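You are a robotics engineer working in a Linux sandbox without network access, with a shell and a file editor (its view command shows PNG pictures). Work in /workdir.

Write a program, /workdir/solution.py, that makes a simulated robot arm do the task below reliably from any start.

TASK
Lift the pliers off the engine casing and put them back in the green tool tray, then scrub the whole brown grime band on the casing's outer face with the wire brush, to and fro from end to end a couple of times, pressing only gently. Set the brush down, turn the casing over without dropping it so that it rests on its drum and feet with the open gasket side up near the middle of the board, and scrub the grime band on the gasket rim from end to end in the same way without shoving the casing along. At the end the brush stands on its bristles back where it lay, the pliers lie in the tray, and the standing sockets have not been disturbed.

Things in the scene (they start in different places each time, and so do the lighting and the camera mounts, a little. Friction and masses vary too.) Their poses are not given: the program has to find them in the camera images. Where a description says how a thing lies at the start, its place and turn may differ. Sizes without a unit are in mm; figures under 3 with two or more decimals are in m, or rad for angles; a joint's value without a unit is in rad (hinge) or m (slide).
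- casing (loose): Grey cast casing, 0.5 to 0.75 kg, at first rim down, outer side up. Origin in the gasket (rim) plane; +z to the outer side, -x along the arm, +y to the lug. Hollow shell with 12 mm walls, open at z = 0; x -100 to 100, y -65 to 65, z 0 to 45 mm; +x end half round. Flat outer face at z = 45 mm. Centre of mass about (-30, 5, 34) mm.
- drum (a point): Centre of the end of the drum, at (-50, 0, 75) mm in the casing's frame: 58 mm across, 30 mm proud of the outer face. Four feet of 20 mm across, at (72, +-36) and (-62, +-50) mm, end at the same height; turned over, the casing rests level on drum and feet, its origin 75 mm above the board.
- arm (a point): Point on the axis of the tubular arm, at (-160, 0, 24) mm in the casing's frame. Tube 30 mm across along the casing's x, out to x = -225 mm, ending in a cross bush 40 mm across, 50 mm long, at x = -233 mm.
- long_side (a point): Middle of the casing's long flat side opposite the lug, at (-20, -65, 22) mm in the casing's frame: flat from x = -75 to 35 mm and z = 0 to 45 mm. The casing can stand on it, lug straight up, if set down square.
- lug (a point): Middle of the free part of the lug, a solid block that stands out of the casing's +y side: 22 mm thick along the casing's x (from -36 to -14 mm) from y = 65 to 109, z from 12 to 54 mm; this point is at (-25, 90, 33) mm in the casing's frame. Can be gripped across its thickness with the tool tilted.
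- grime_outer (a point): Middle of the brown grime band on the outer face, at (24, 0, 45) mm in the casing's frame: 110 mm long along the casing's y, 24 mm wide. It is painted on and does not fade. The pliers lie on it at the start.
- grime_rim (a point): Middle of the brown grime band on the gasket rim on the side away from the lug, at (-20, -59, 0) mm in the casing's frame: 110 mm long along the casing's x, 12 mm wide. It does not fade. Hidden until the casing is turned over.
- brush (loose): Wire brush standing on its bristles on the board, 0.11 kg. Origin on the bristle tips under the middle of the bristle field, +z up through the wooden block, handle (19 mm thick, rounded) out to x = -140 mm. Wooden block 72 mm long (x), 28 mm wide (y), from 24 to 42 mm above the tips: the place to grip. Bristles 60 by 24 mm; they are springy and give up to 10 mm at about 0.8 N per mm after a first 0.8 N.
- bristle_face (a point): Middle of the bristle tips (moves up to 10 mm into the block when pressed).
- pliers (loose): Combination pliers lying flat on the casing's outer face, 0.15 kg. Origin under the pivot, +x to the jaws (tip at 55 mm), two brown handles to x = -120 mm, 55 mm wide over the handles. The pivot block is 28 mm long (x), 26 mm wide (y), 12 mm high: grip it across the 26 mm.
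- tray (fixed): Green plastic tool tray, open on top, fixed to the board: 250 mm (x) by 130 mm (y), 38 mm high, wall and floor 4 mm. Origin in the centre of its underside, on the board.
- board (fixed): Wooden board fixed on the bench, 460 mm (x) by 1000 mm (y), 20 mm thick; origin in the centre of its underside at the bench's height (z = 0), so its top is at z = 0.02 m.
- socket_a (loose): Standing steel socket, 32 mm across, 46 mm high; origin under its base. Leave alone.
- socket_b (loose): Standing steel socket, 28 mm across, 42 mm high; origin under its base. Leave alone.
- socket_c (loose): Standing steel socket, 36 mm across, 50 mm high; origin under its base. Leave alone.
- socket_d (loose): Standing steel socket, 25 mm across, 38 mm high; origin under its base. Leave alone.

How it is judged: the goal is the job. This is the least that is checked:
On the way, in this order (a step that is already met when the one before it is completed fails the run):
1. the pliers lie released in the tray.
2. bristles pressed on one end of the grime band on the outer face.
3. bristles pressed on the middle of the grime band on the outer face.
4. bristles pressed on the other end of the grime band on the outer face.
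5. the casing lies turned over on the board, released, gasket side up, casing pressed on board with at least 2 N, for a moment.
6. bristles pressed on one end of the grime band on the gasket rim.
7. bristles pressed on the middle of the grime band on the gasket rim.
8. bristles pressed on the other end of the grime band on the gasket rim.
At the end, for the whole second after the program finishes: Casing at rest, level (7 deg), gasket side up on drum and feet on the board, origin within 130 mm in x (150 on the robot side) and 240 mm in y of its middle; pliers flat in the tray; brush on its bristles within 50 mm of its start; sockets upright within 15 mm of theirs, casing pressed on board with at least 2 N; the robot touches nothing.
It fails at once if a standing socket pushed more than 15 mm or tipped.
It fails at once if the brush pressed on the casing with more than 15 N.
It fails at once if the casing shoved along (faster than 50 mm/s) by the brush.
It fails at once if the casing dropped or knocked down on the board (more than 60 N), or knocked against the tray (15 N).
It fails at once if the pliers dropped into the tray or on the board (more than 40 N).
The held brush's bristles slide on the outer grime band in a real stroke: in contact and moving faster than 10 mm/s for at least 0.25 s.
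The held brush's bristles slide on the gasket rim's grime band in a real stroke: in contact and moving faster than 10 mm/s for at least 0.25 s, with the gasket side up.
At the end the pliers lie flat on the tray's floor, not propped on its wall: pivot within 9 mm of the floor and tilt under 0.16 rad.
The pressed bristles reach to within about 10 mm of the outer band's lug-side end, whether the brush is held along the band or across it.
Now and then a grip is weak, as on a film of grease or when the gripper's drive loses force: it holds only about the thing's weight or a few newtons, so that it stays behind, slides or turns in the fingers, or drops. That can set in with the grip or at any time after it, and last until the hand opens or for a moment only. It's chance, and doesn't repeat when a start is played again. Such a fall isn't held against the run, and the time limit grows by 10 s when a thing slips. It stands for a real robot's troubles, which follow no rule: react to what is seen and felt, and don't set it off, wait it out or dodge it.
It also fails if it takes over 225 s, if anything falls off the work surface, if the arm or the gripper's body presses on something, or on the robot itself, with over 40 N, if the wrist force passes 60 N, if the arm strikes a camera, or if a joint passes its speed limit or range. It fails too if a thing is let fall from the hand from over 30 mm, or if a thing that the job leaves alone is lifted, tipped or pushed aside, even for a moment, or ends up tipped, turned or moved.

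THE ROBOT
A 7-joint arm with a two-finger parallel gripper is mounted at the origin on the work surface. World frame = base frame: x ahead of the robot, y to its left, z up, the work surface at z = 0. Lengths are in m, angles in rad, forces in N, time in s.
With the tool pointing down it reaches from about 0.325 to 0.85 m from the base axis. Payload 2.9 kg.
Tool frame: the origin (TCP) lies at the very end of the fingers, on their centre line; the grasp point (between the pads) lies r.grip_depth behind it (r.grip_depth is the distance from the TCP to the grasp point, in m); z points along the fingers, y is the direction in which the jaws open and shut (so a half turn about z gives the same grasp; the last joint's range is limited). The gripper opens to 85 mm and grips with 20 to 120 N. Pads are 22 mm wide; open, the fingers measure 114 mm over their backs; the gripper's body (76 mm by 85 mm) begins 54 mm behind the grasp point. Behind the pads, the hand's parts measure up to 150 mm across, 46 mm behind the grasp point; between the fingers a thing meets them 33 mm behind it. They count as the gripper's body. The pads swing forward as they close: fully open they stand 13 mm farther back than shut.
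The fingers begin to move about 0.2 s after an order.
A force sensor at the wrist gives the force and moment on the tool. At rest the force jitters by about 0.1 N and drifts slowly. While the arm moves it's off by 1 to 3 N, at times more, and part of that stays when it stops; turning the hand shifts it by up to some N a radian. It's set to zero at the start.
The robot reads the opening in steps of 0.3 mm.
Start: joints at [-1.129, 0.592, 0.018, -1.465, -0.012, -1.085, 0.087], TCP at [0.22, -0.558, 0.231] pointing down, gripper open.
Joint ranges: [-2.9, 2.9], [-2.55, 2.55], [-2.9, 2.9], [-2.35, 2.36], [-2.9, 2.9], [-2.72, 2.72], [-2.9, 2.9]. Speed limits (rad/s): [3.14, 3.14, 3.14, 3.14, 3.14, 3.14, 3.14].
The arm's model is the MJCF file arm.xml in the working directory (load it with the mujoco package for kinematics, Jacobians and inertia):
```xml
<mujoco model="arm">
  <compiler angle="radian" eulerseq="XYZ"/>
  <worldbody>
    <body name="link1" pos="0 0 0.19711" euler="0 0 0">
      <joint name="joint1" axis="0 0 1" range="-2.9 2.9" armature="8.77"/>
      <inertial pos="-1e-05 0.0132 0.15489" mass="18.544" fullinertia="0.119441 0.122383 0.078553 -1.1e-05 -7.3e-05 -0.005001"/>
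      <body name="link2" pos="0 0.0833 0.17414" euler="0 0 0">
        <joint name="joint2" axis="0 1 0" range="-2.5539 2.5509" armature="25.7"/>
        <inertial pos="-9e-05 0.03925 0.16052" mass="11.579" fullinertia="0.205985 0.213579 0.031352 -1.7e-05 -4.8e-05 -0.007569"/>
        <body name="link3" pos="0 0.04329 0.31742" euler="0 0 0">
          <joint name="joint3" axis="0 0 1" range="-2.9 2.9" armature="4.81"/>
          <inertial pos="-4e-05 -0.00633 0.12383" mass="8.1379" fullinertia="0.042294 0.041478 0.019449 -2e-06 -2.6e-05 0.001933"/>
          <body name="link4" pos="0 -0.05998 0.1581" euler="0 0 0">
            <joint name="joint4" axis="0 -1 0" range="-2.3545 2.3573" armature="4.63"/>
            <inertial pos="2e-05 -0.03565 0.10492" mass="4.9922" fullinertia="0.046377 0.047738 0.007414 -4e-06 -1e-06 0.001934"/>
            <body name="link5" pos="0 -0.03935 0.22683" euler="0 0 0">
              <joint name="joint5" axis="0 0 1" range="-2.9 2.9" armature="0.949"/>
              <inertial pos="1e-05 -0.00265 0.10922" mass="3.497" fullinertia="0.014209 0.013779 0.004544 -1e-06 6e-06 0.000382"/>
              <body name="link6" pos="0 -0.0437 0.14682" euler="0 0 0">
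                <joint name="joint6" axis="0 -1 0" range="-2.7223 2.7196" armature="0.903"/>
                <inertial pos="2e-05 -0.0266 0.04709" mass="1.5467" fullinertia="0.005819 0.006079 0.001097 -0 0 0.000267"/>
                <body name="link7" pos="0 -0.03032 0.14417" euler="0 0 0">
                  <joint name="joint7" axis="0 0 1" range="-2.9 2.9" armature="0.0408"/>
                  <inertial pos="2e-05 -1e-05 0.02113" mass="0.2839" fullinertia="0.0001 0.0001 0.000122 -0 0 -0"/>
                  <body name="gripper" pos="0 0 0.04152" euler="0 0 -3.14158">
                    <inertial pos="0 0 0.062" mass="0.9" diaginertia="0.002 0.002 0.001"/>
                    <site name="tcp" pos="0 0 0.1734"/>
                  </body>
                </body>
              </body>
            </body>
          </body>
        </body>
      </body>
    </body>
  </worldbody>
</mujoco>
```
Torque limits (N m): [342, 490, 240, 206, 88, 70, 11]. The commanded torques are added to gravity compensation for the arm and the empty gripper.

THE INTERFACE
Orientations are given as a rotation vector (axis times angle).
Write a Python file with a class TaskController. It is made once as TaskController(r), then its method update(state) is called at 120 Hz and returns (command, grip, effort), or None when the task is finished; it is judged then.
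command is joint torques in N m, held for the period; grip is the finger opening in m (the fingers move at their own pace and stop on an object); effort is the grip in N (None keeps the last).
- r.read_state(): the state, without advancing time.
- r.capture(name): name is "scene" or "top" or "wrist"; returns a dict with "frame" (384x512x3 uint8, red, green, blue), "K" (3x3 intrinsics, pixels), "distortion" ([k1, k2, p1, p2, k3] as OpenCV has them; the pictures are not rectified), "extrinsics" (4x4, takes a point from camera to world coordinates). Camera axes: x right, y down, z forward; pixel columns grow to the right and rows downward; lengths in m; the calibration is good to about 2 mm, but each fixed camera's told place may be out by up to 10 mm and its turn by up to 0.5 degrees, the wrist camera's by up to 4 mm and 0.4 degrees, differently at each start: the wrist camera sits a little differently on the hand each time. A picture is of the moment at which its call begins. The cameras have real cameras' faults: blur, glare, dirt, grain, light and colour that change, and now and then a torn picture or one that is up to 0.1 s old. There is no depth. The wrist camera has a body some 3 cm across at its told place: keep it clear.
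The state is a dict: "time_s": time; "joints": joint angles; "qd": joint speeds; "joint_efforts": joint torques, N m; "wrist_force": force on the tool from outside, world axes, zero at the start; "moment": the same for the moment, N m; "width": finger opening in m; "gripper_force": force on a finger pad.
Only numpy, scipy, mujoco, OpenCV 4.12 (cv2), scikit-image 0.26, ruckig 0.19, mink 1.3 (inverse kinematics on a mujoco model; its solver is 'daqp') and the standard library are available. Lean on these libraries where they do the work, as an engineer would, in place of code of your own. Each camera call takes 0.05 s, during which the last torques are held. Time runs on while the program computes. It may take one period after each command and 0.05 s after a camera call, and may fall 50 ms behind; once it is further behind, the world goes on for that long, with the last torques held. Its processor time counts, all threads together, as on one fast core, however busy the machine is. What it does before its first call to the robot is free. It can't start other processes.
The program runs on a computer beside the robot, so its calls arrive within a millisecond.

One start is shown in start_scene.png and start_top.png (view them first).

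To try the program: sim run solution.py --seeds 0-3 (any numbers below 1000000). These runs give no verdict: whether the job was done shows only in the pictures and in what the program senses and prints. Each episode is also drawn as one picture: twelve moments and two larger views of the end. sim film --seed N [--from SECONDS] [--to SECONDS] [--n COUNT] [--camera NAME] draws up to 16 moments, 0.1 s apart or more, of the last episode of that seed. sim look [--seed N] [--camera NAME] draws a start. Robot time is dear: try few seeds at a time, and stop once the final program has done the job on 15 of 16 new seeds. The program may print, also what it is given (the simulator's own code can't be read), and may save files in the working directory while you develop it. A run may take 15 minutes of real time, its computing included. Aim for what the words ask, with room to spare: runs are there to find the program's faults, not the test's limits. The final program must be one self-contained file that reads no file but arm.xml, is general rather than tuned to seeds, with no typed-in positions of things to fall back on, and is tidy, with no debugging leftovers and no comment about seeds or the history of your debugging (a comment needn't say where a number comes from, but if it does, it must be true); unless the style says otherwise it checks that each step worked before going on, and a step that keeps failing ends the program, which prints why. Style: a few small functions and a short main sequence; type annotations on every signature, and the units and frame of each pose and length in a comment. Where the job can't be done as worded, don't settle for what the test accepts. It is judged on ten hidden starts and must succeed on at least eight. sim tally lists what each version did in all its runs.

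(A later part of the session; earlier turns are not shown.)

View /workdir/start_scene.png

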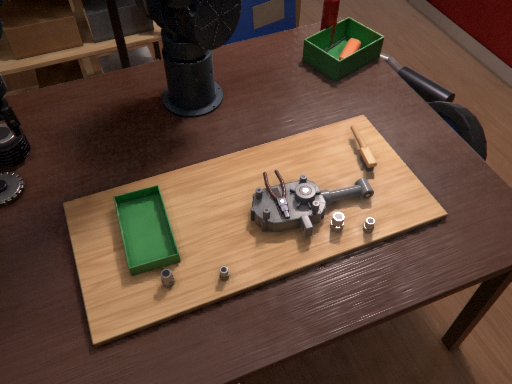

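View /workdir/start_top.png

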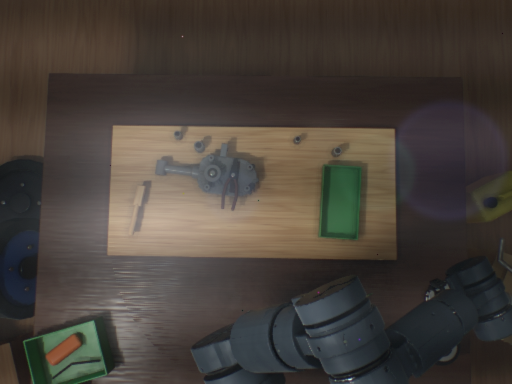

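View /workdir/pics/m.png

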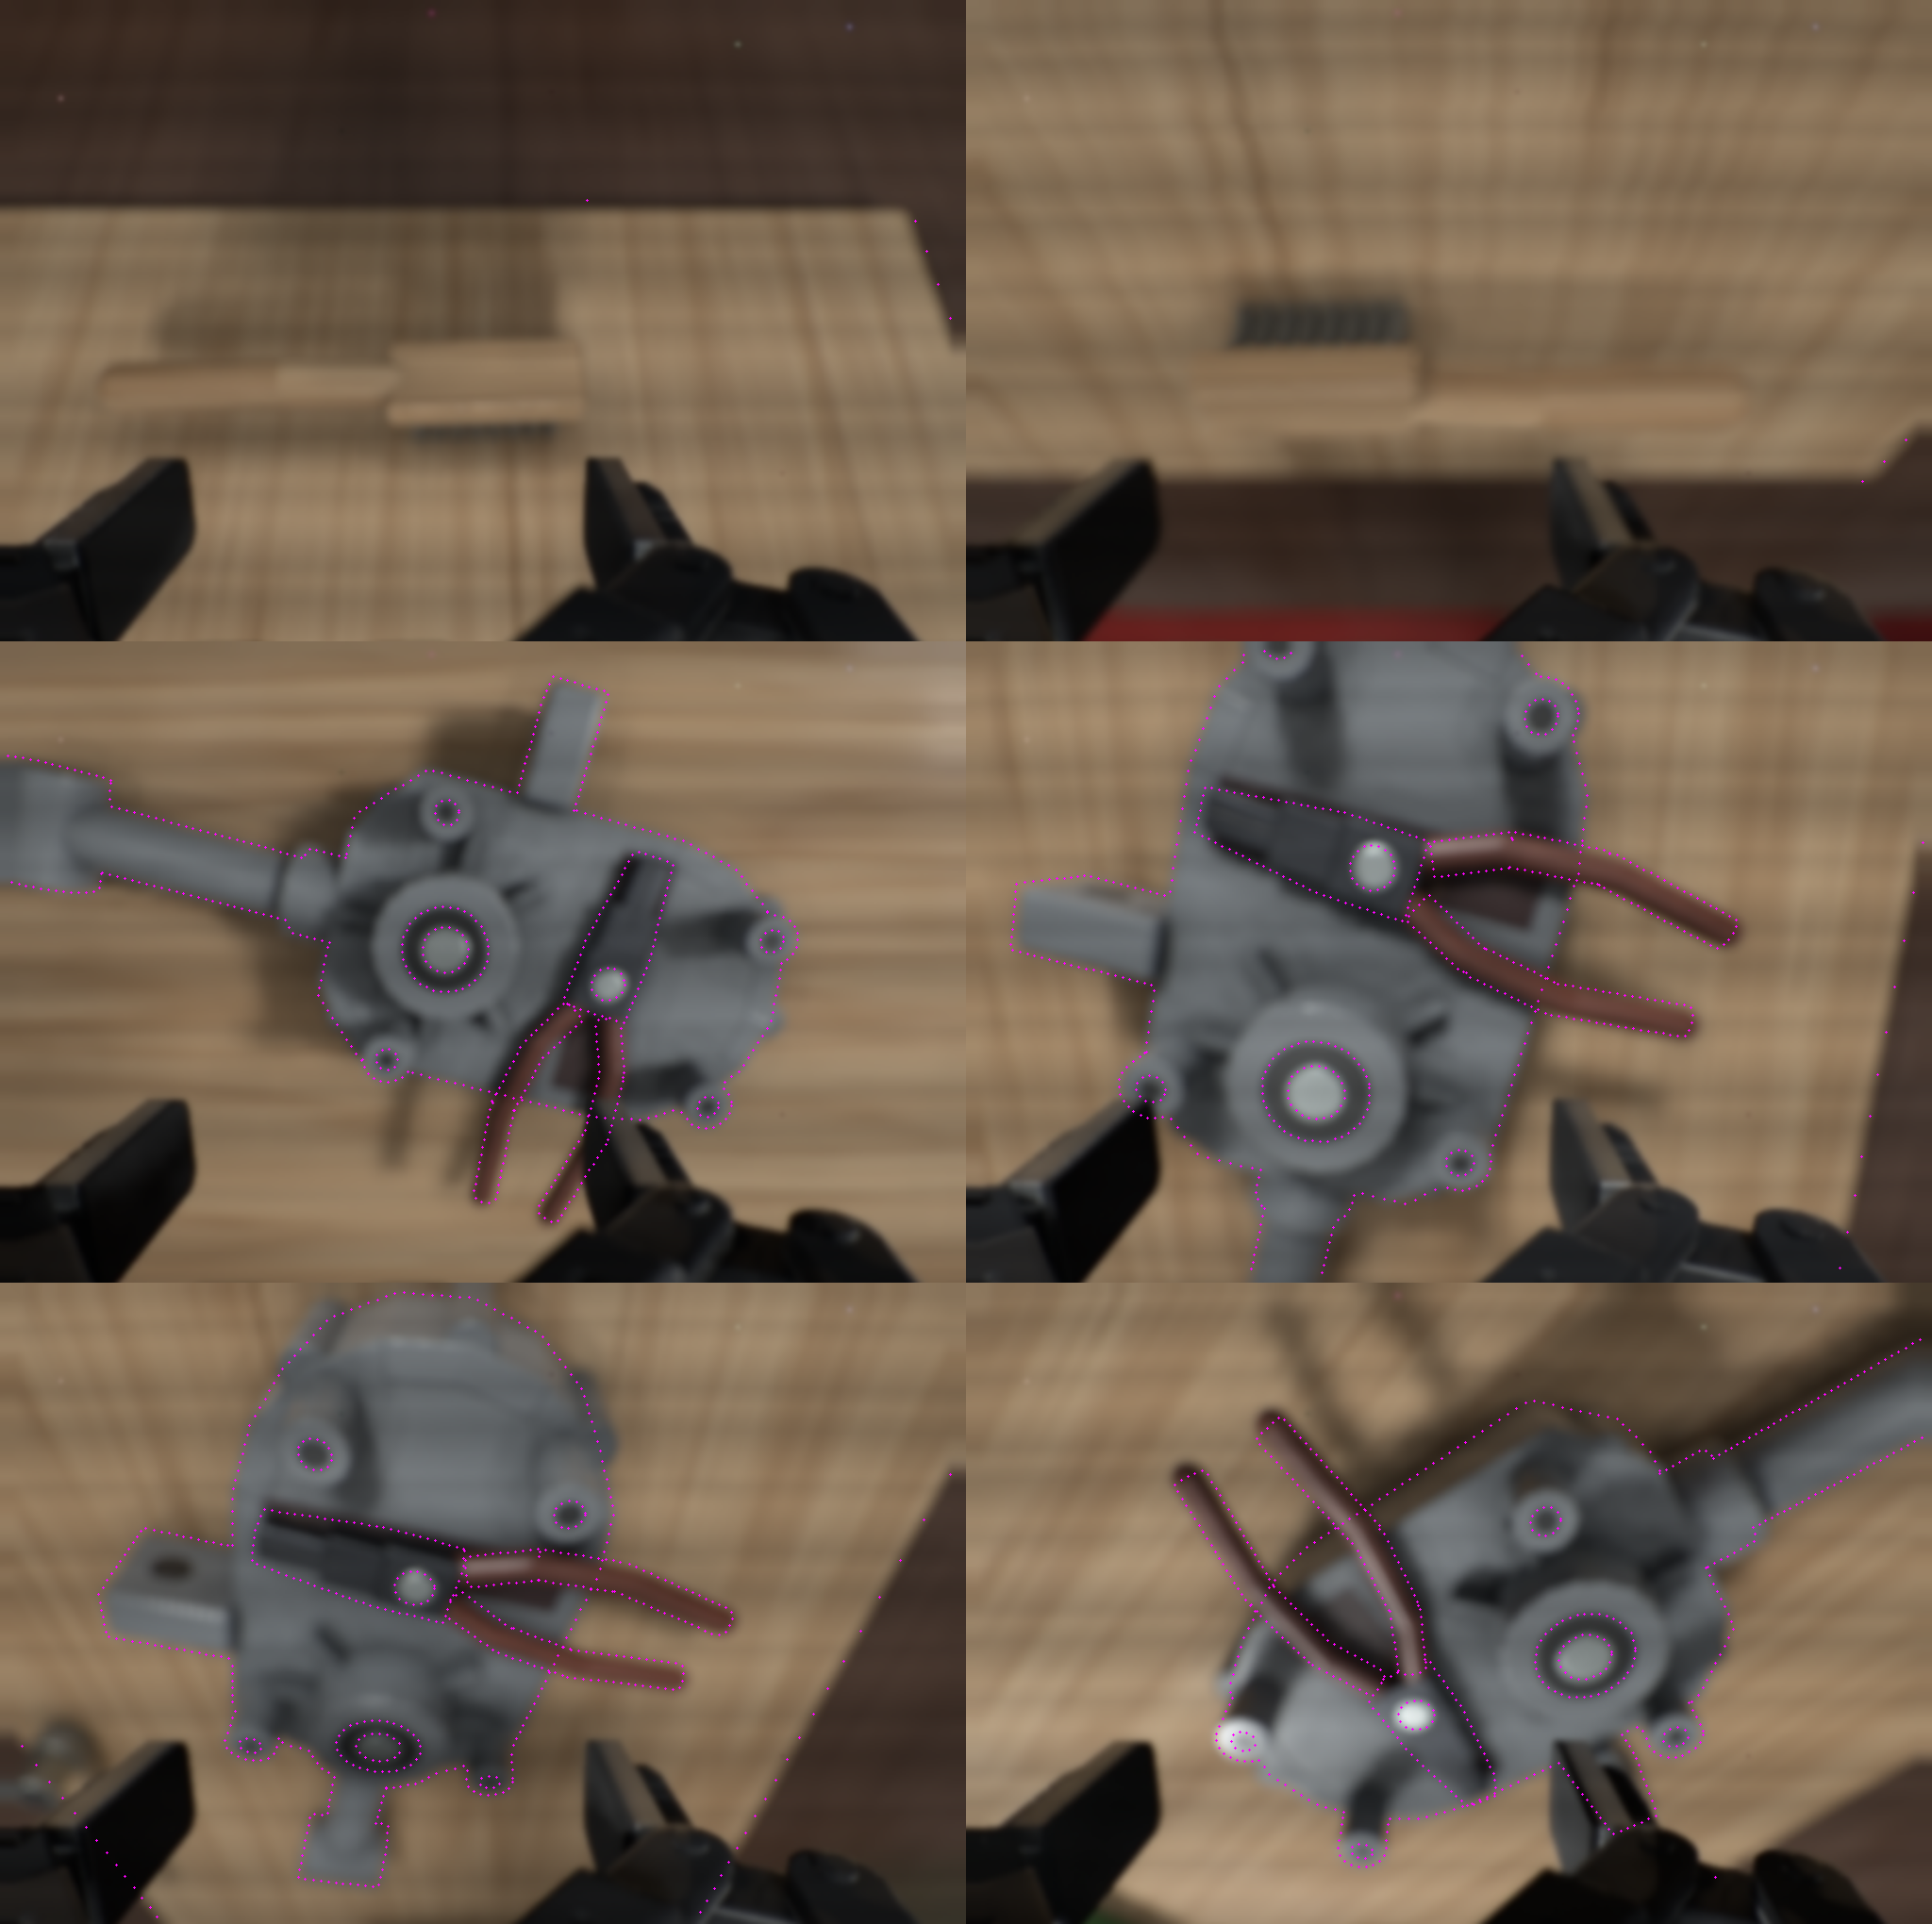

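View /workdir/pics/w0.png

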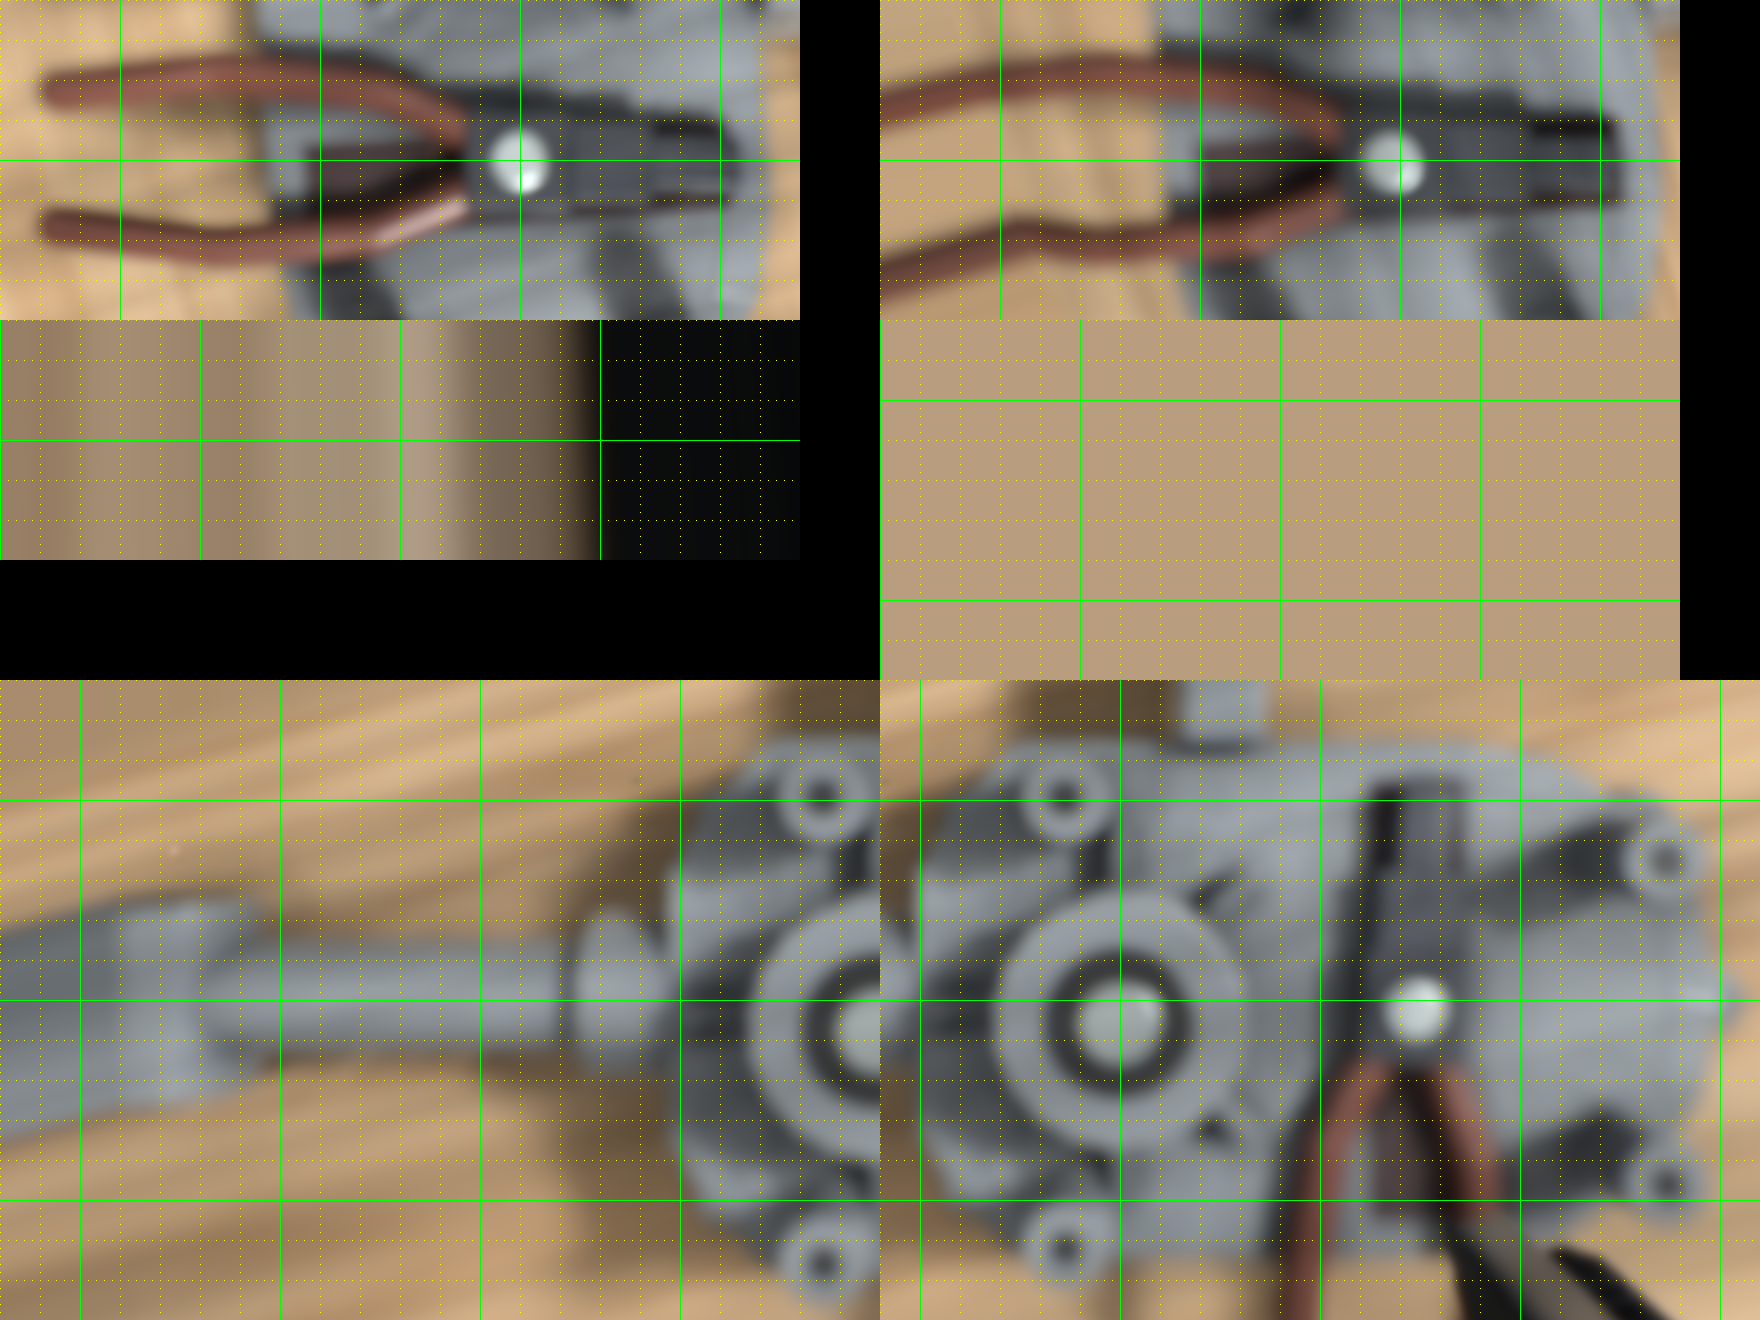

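```bash
cd /workdir; cat > dev/ed.py <<'E'
def ed(f,*pairs):
    s=open(f).read()
    for a,b in zip(pairs[::2],pairs[1::2]):
        assert a in s,('missing',f,a)
        s=s.replace(a,b)
    open(f,'w').write(s)
E
PYTHONPATH=dev python - <<'E'
from ed import ed
ed('src/20_vision.py',
'''        self.shades = {
            "bright": 1.5 * light, "dark": -1.5 * light, "wood": np.zeros_like(light), "green": greenness,
            "grey": np.clip(1.3 - 1.5 * warmth / wood, 0, 1) * (1 - greenness) * (self.image[..., 2] < 235),
''','''        greyness = np.clip(1.3 - 1.5 * warmth / wood, 0, 1) * (1 - greenness) * (self.image[..., 2] < 235)
        lit = np.clip(2 + (light - cv2.morphologyEx(light, cv2.MORPH_CLOSE, np.ones((45, 45)))) / 0.3, 0, 1)
        self.shades = {
            "bright": 1.5 * light, "dark": -1.5 * light, "green": greenness, "grey": greyness,
            "wood": lit * np.clip(1.4 - 2 * (greyness + greenness), 0, 1),
''',
'''    for shade in set(shades) - {"wood"}:
        fall = -np.gradient(sample(view.shades[shade], pixels[shades == shade]), axis=1)
        fall = np.maximum(cv2.blur(fall, (3, 1)), 0)
        profiles[shades == shade] *= 0.15 + 0.85 * fall / (fall + 0.04)
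''','''    for shade in set(shades):
        level = sample(view.shades[shade], pixels[shades == shade])
        fall = np.maximum(cv2.blur(-np.gradient(level, axis=1), (3, 1)), 0)
        likeness = np.roll(level, 2, axis=1) if shade == "wood" else fall / (fall + 0.04)
        profiles[shades == shade] *= 0.15 + 0.85 * likeness
''',
'''0.05)
        else:''','''0.05)
            layer *= 1 - cv2.dilate(sample(view.shades["green"] + view.shades["grey"], pixels), np.ones((5, 5)))[..., None]
        else:''',
'calibrate: bool = False','cameras: Sequence[str] = ()','''    cameras = sorted({view.camera for view in views}) if calibrate else []
''','','with `calibrate` the camera mounts too','with it the mounts of `cameras`')
ed('src/10_shapes.py','(-40, 19), (-70, 23), (-116, 16)','(-40, 18), (-73, 21.5), (-119, 16.5)','(-17, 8)','(-14, 7)','75.1), 17)','75.1), 16)','(-120, 0, 24)','(-123, 0, 24)')
E
cat > dev/m2.py <<'E'
from vz import *
ims=[]
for s in (0,1,2,3,4,8,9,11,13):
    V=load(f'data/v{s}.pkl');t=time.time()
    b=search(BOARD,[np.eye(4)],V,1);b=fit(BOARD,b.where,V[2:],.015)
    b=fit(BOARD,b.where,V,freedom=FLAT*0,cameras=('top','scene'));print(s,'board',b.score,ps(b.where),ps(V[0].mounts['top']),ps(V[0].mounts['scene']))
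    c=search(CASING,[CASING.resting()],V);tr=search(TRAY,[TRAY.resting()],V,1);p=search(PLIERS,[PLIERS.resting(floor=.065)],V);print('  ',c.score,tr.score,p.score)
    R=[fit(BRUSH,g,V,rounds=2) for g in islice(candidates(BRUSH,BRUSH.resting(),V),8)]
    for r in R: print('     ',round(r.score,3),ps(r.where))
    r=max(R,key=lambda r:r.score)
    S=[fit(SOCKET,g,V,rounds=1) for g in islice((g for g in candidates(SOCKET,SOCKET.resting(),V,1)),14)];print([round(x.score,2) for x in S],time.time()-t)
    it=[(CASING,c.where),(PLIERS,p.where),(BRUSH,r.where),(BOARD,b.where),(TRAY,tr.where)]+[(SOCKET,x.where) for x in S]
    ims+=[draw(v,it,1)[:300][-232:] for v in (V[0],V[1],V[2],V[4])]
grid(ims,4,'pics/m.png')
E
python dev/m2.py
```

View /workdir/pics/m.png

```text
0 board 0.8145251274108887 [558.2   1.6   0.    0.1   0.    0. ] [ 3.5  1.8  1.3 -0.5 -0.2 -0. ] [ 2.8 -2.   6.6 -0.  -0.1 -0.4]
   0.34547120332717896 0.5266920924186707 0.4089266359806061
      0.456 [ 793.  -456.1   20.   -89.4    0.     0. ]
      0.451 [ 794.3 -355.2   20.    89.6    0.     0. ]
      0.423 [ 794.  -381.3   20.   -89.7    0.     0. ]
      0.397 [ 422.2 -355.2   20.   -99.7    0.     0. ]
      0.386 [ 793.4 -279.    20.    89.5    0.     0. ]
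      0.406 [ 794.3 -255.2   20.    88.6    0.     0. ]
      0.414 [ 793.3 -410.    20.   -90.     0.     0. ]
      0.321 [ 442.  -255.8   20.    82.5    0.     0. ]
[0.34, 0.37, 0.26, 0.23, 0.1, 0.18, 0.19, 0.19, 0.09, 0.24, 0.1, 0.15, 0.1, 0.03] 1.1629977226257324
1 board 0.804039478302002 [559.5   3.2   0.    0.2   0.    0. ] [-2.7 -4.  -7.  -0.2  0.5  0.1] [-0.5 -6.  -1.5  0.1 -0.   0.1]
   0.38887733221054077 0.6198461055755615 0.39088955521583557
      0.314 [557.8 360.5  20.  -94.1   0.    0. ]
      0.443 [ 794.7 -453.7   20.   -88.8    0.     0. ]
      0.344 [582.  448.2  20.   87.3   0.    0. ]
      0.384 [ 792.8 -275.6   20.    90.     0.     0. ]
      0.423 [ 795.2 -410.2   20.   -86.5    0.     0. ]
      0.363 [ 791.7 -227.6   20.    88.8    0.     0. ]
      0.286 [612.5 449.7  20.   74.7   0.    0. ]
      0.389 [ 795.1 -384.5   20.   -82.6    0.     0. ]
[0.29, 0.43, 0.34, 0.2, 0.23, 0.13, 0.2, 0.15, 0.14, 0.23, 0.13, 0.21, 0.23, 0.17] 1.114445686340332
2 board 0.828391432762146 [570.7  -2.9   0.   -0.2   0.    0. ] [ 1.4 -2.7  4.1  0.   0.2  0. ] [ -4.    7.6 -12.9   0.3  -0.   -0.3]
   0.31771737337112427 0.42390117049217224 0.2758369445800781
      0.379 [ 446.7 -448.3   20.  -164.4    0.     0. ]
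      0.303 [340.7  16.1  20.   99.5   0.    0. ]
      0.445 [805.2 -19.   20.   90.8   0.    0. ]
      0.388 [352.2 -73.5  20.   93.5   0.    0. ]
      0.456 [ 801.5 -185.    20.   -93.     0.     0. ]
      0.421 [ 352.5 -173.3   20.   -93.3    0.     0. ]
      0.442 [ 800.7 -209.    20.   -93.3    0.     0. ]
      0.375 [ 347.3 -368.6   20.   -94.7    0.     0. ]
[0.32, 0.22, 0.15, 0.09, 0.21, 0.2, 0.1, 0.15, 0.11, 0.18, 0.12, 0.2, 0.12, 0.1] 1.1002140045166016
3 board 0.8136985898017883 [577.8   1.2   0.    0.    0.    0. ] [ 8.6 -9.9  4.4  0.  -0.6  0.3] [ -3.5  -1.8 -13.4  -0.1   0.5  -0.4]
   0.3140995502471924 0.465038537979126 0.34883978962898254
      0.41 [ 510.4 -509.6   20.  -173.     0.     0. ]
      0.417 [ 548.8 -509.2   20.  -173.3    0.     0. ]
      0.387 [ 474.8 -511.1   20.  -172.4    0.     0. ]
      0.38 [ 737.4 -505.8   20.    -5.7    0.     0. ]
      0.482 [ 810.  -455.7   20.   -88.8    0.     0. ]
      0.374 [ 783.3 -506.7   20.    -6.2    0.     0. ]
      0.377 [ 606.3 -507.9   20.  -173.9    0.     0. ]
      0.356 [ 459.4 -509.    20.  -173.3    0.     0. ]
[0.26, 0.14, 0.19, 0.28, 0.16, 0.12, 0.16, 0.21, 0.11, 0.12, 0.13, 0.1, 0.11, 0.3] 1.1393003463745117
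4 board 0.6047248244285583 [540.2   0.4   0.    0.    0.    0. ] [ -3.7   4.  -13.3  -0.4   0.2  -0.3] [ -1.  -16.9   9.3  -0.1  -0.1  -0.6]
   0.2988434135913849 0.5006726384162903 0.24761919677257538
      0.305 [776.7 443.2  20.   92.5   0.    0. ]
      0.323 [774.3 337.7  20.  -91.6   0.    0. ]
      0.283 [777.6 443.3  20.   91.4   0.    0. ]
      0.301 [775.5 295.9  20.  -91.    0.    0. ]
      0.259 [777.5 393.6  20.   87.8   0.    0. ]
      0.247 [774.5 219.7  20.  -93.1   0.    0. ]
      0.255 [777.2 270.6  20.  -90.7   0.    0. ]
      0.271 [774.1 349.9  20.   88.7   0.    0. ]
[0.19, 0.29, 0.3, 0.13, 0.11, 0.17, 0.09, 0.16, 0.19, 0.14, 0.16, 0.09, 0.14, 0.12] 1.0946156978607178
8 board 0.815991997718811 [570.5  -1.5   0.   -0.1   0.    0. ] [ 7.  -9.6  4.7 -0.1 -0.4  0.1] [-0.7 -6.3 -5.5 -0.2  0.2  0.1]
   0.3136428892612457 0.5776371359825134 0.4205704927444458
      0.404 [808.  -49.   20.   95.7   0.    0. ]
      0.372 [ 808.  -170.1   20.   -94.4    0.     0. ]
      0.403 [807.5  -1.6  20.   95.4   0.    0. ]
      0.386 [ 808.1 -193.9   20.   -94.8    0.     0. ]
      0.356 [ 808.6 -128.6   20.   -94.     0.     0. ]
      0.415 [ 806.5 -234.2   20.   -95.7    0.     0. ]
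      0.453 [805.8 334.9  20.  -90.1   0.    0. ]
      0.399 [807.7 -90.9  20.   95.3   0.    0. ]
[0.35, 0.39, 0.22, 0.19, 0.15, 0.13, 0.18, 0.12, 0.1, 0.16, 0.14, 0.14, 0.1, 0.12] 1.1032023429870605
9 board 0.770172119140625 [575.8  -2.9   0.    0.1   0.    0. ] [ 6.7 -1.8 -0.5 -0.3  0.   0.2] [ -1.2  21.1 -13.3   0.1  -0.    0.1]
   0.2731775939464569 0.46816781163215637 0.27276888489723206
      0.375 [ 401.  -203.3   20.    72.5    0.     0. ]
      0.453 [ 375.5 -297.7   20.   -97.2    0.     0. ]
      0.423 [ 356.9 -194.8   20.    93.     0.     0. ]
      0.317 [ 379.2 -300.4   20.  -113.9    0.     0. ]
      0.337 [ 356.9 -371.2   20.  -113.6    0.     0. ]
      0.392 [ 398.  -234.5   20.    83.5    0.     0. ]
      0.308 [ 354.9 -355.9   20.  -118.1    0.     0. ]
      0.489 [ 810.5 -357.6   20.    90.3    0.     0. ]
[0.27, 0.21, 0.29, 0.26, 0.25, 0.12, 0.19, 0.09, 0.13, 0.14, 0.12, 0.12, 0.11, 0.07] 1.12943434715271
11 board 0.5645378232002258 [539.9  -5.2   0.   -0.    0.    0. ] [13.7 -5.6 -4.4  0.1 -0.2 -0.4] [-15.9 -17.2   5.3  -0.    0.6  -0.2]
   0.28550252318382263 0.49869459867477417 0.2910841703414917
      0.377 [597.7 290.9  20.  -72.7   0.    0. ]
      0.39 [539.8 384.9  20.  106.8   0.    0. ]
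      0.325 [568.5 386.   20.  103.6   0.    0. ]
      0.398 [569.6 284.   20.  -69.4   0.    0. ]
      0.379 [540.4 385.9  20.  106.5   0.    0. ]
      0.317 [554.1 440.4  20.  104.9   0.    0. ]
      0.214 [773.9 328.9  20.  -88.7   0.    0. ]
      0.223 [776.9 438.   20.   94.    0.    0. ]
[0.29, 0.32, 0.19, 0.12, 0.1, 0.14, 0.13, 0.14, 0.13, 0.09, 0.11, 0.13, 0.08, 0.25] 1.1172592639923096
13 board 0.7806807160377502 [575.9  -4.8   0.    0.1   0.    0. ] [-7.4  0.   1.2 -0.2  0.7  0.1] [ 10.8  14.4 -18.1  -0.2  -0.4   0.1]
   0.3097817599773407 0.5527687072753906 0.3523765206336975
      0.359 [560.6 325.2  20.   20.4   0.    0. ]
      0.41 [ 659.7 -512.3   20.  -173.8    0.     0. ]
      0.343 [ 465.4  294.4   20.  -150.     0.     0. ]
      0.495 [ 360.5 -171.8   20.   -90.6    0.     0. ]
      0.398 [ 793.4 -513.6   20.    -6.8    0.     0. ]
      0.418 [ 621.6 -512.8   20.  -174.4    0.     0. ]
      0.335 [ 399.4 -516.3   20.  -170.1    0.     0. ]
      0.479 [ 359.7 -211.8   20.   -90.6    0.     0. ]
[0.26, 0.25, 0.17, 0.26, 0.24, 0.15, 0.19, 0.25, 0.16, 0.16, 0.13, 0.11, 0.12, 0.12] 1.149991512298584
```

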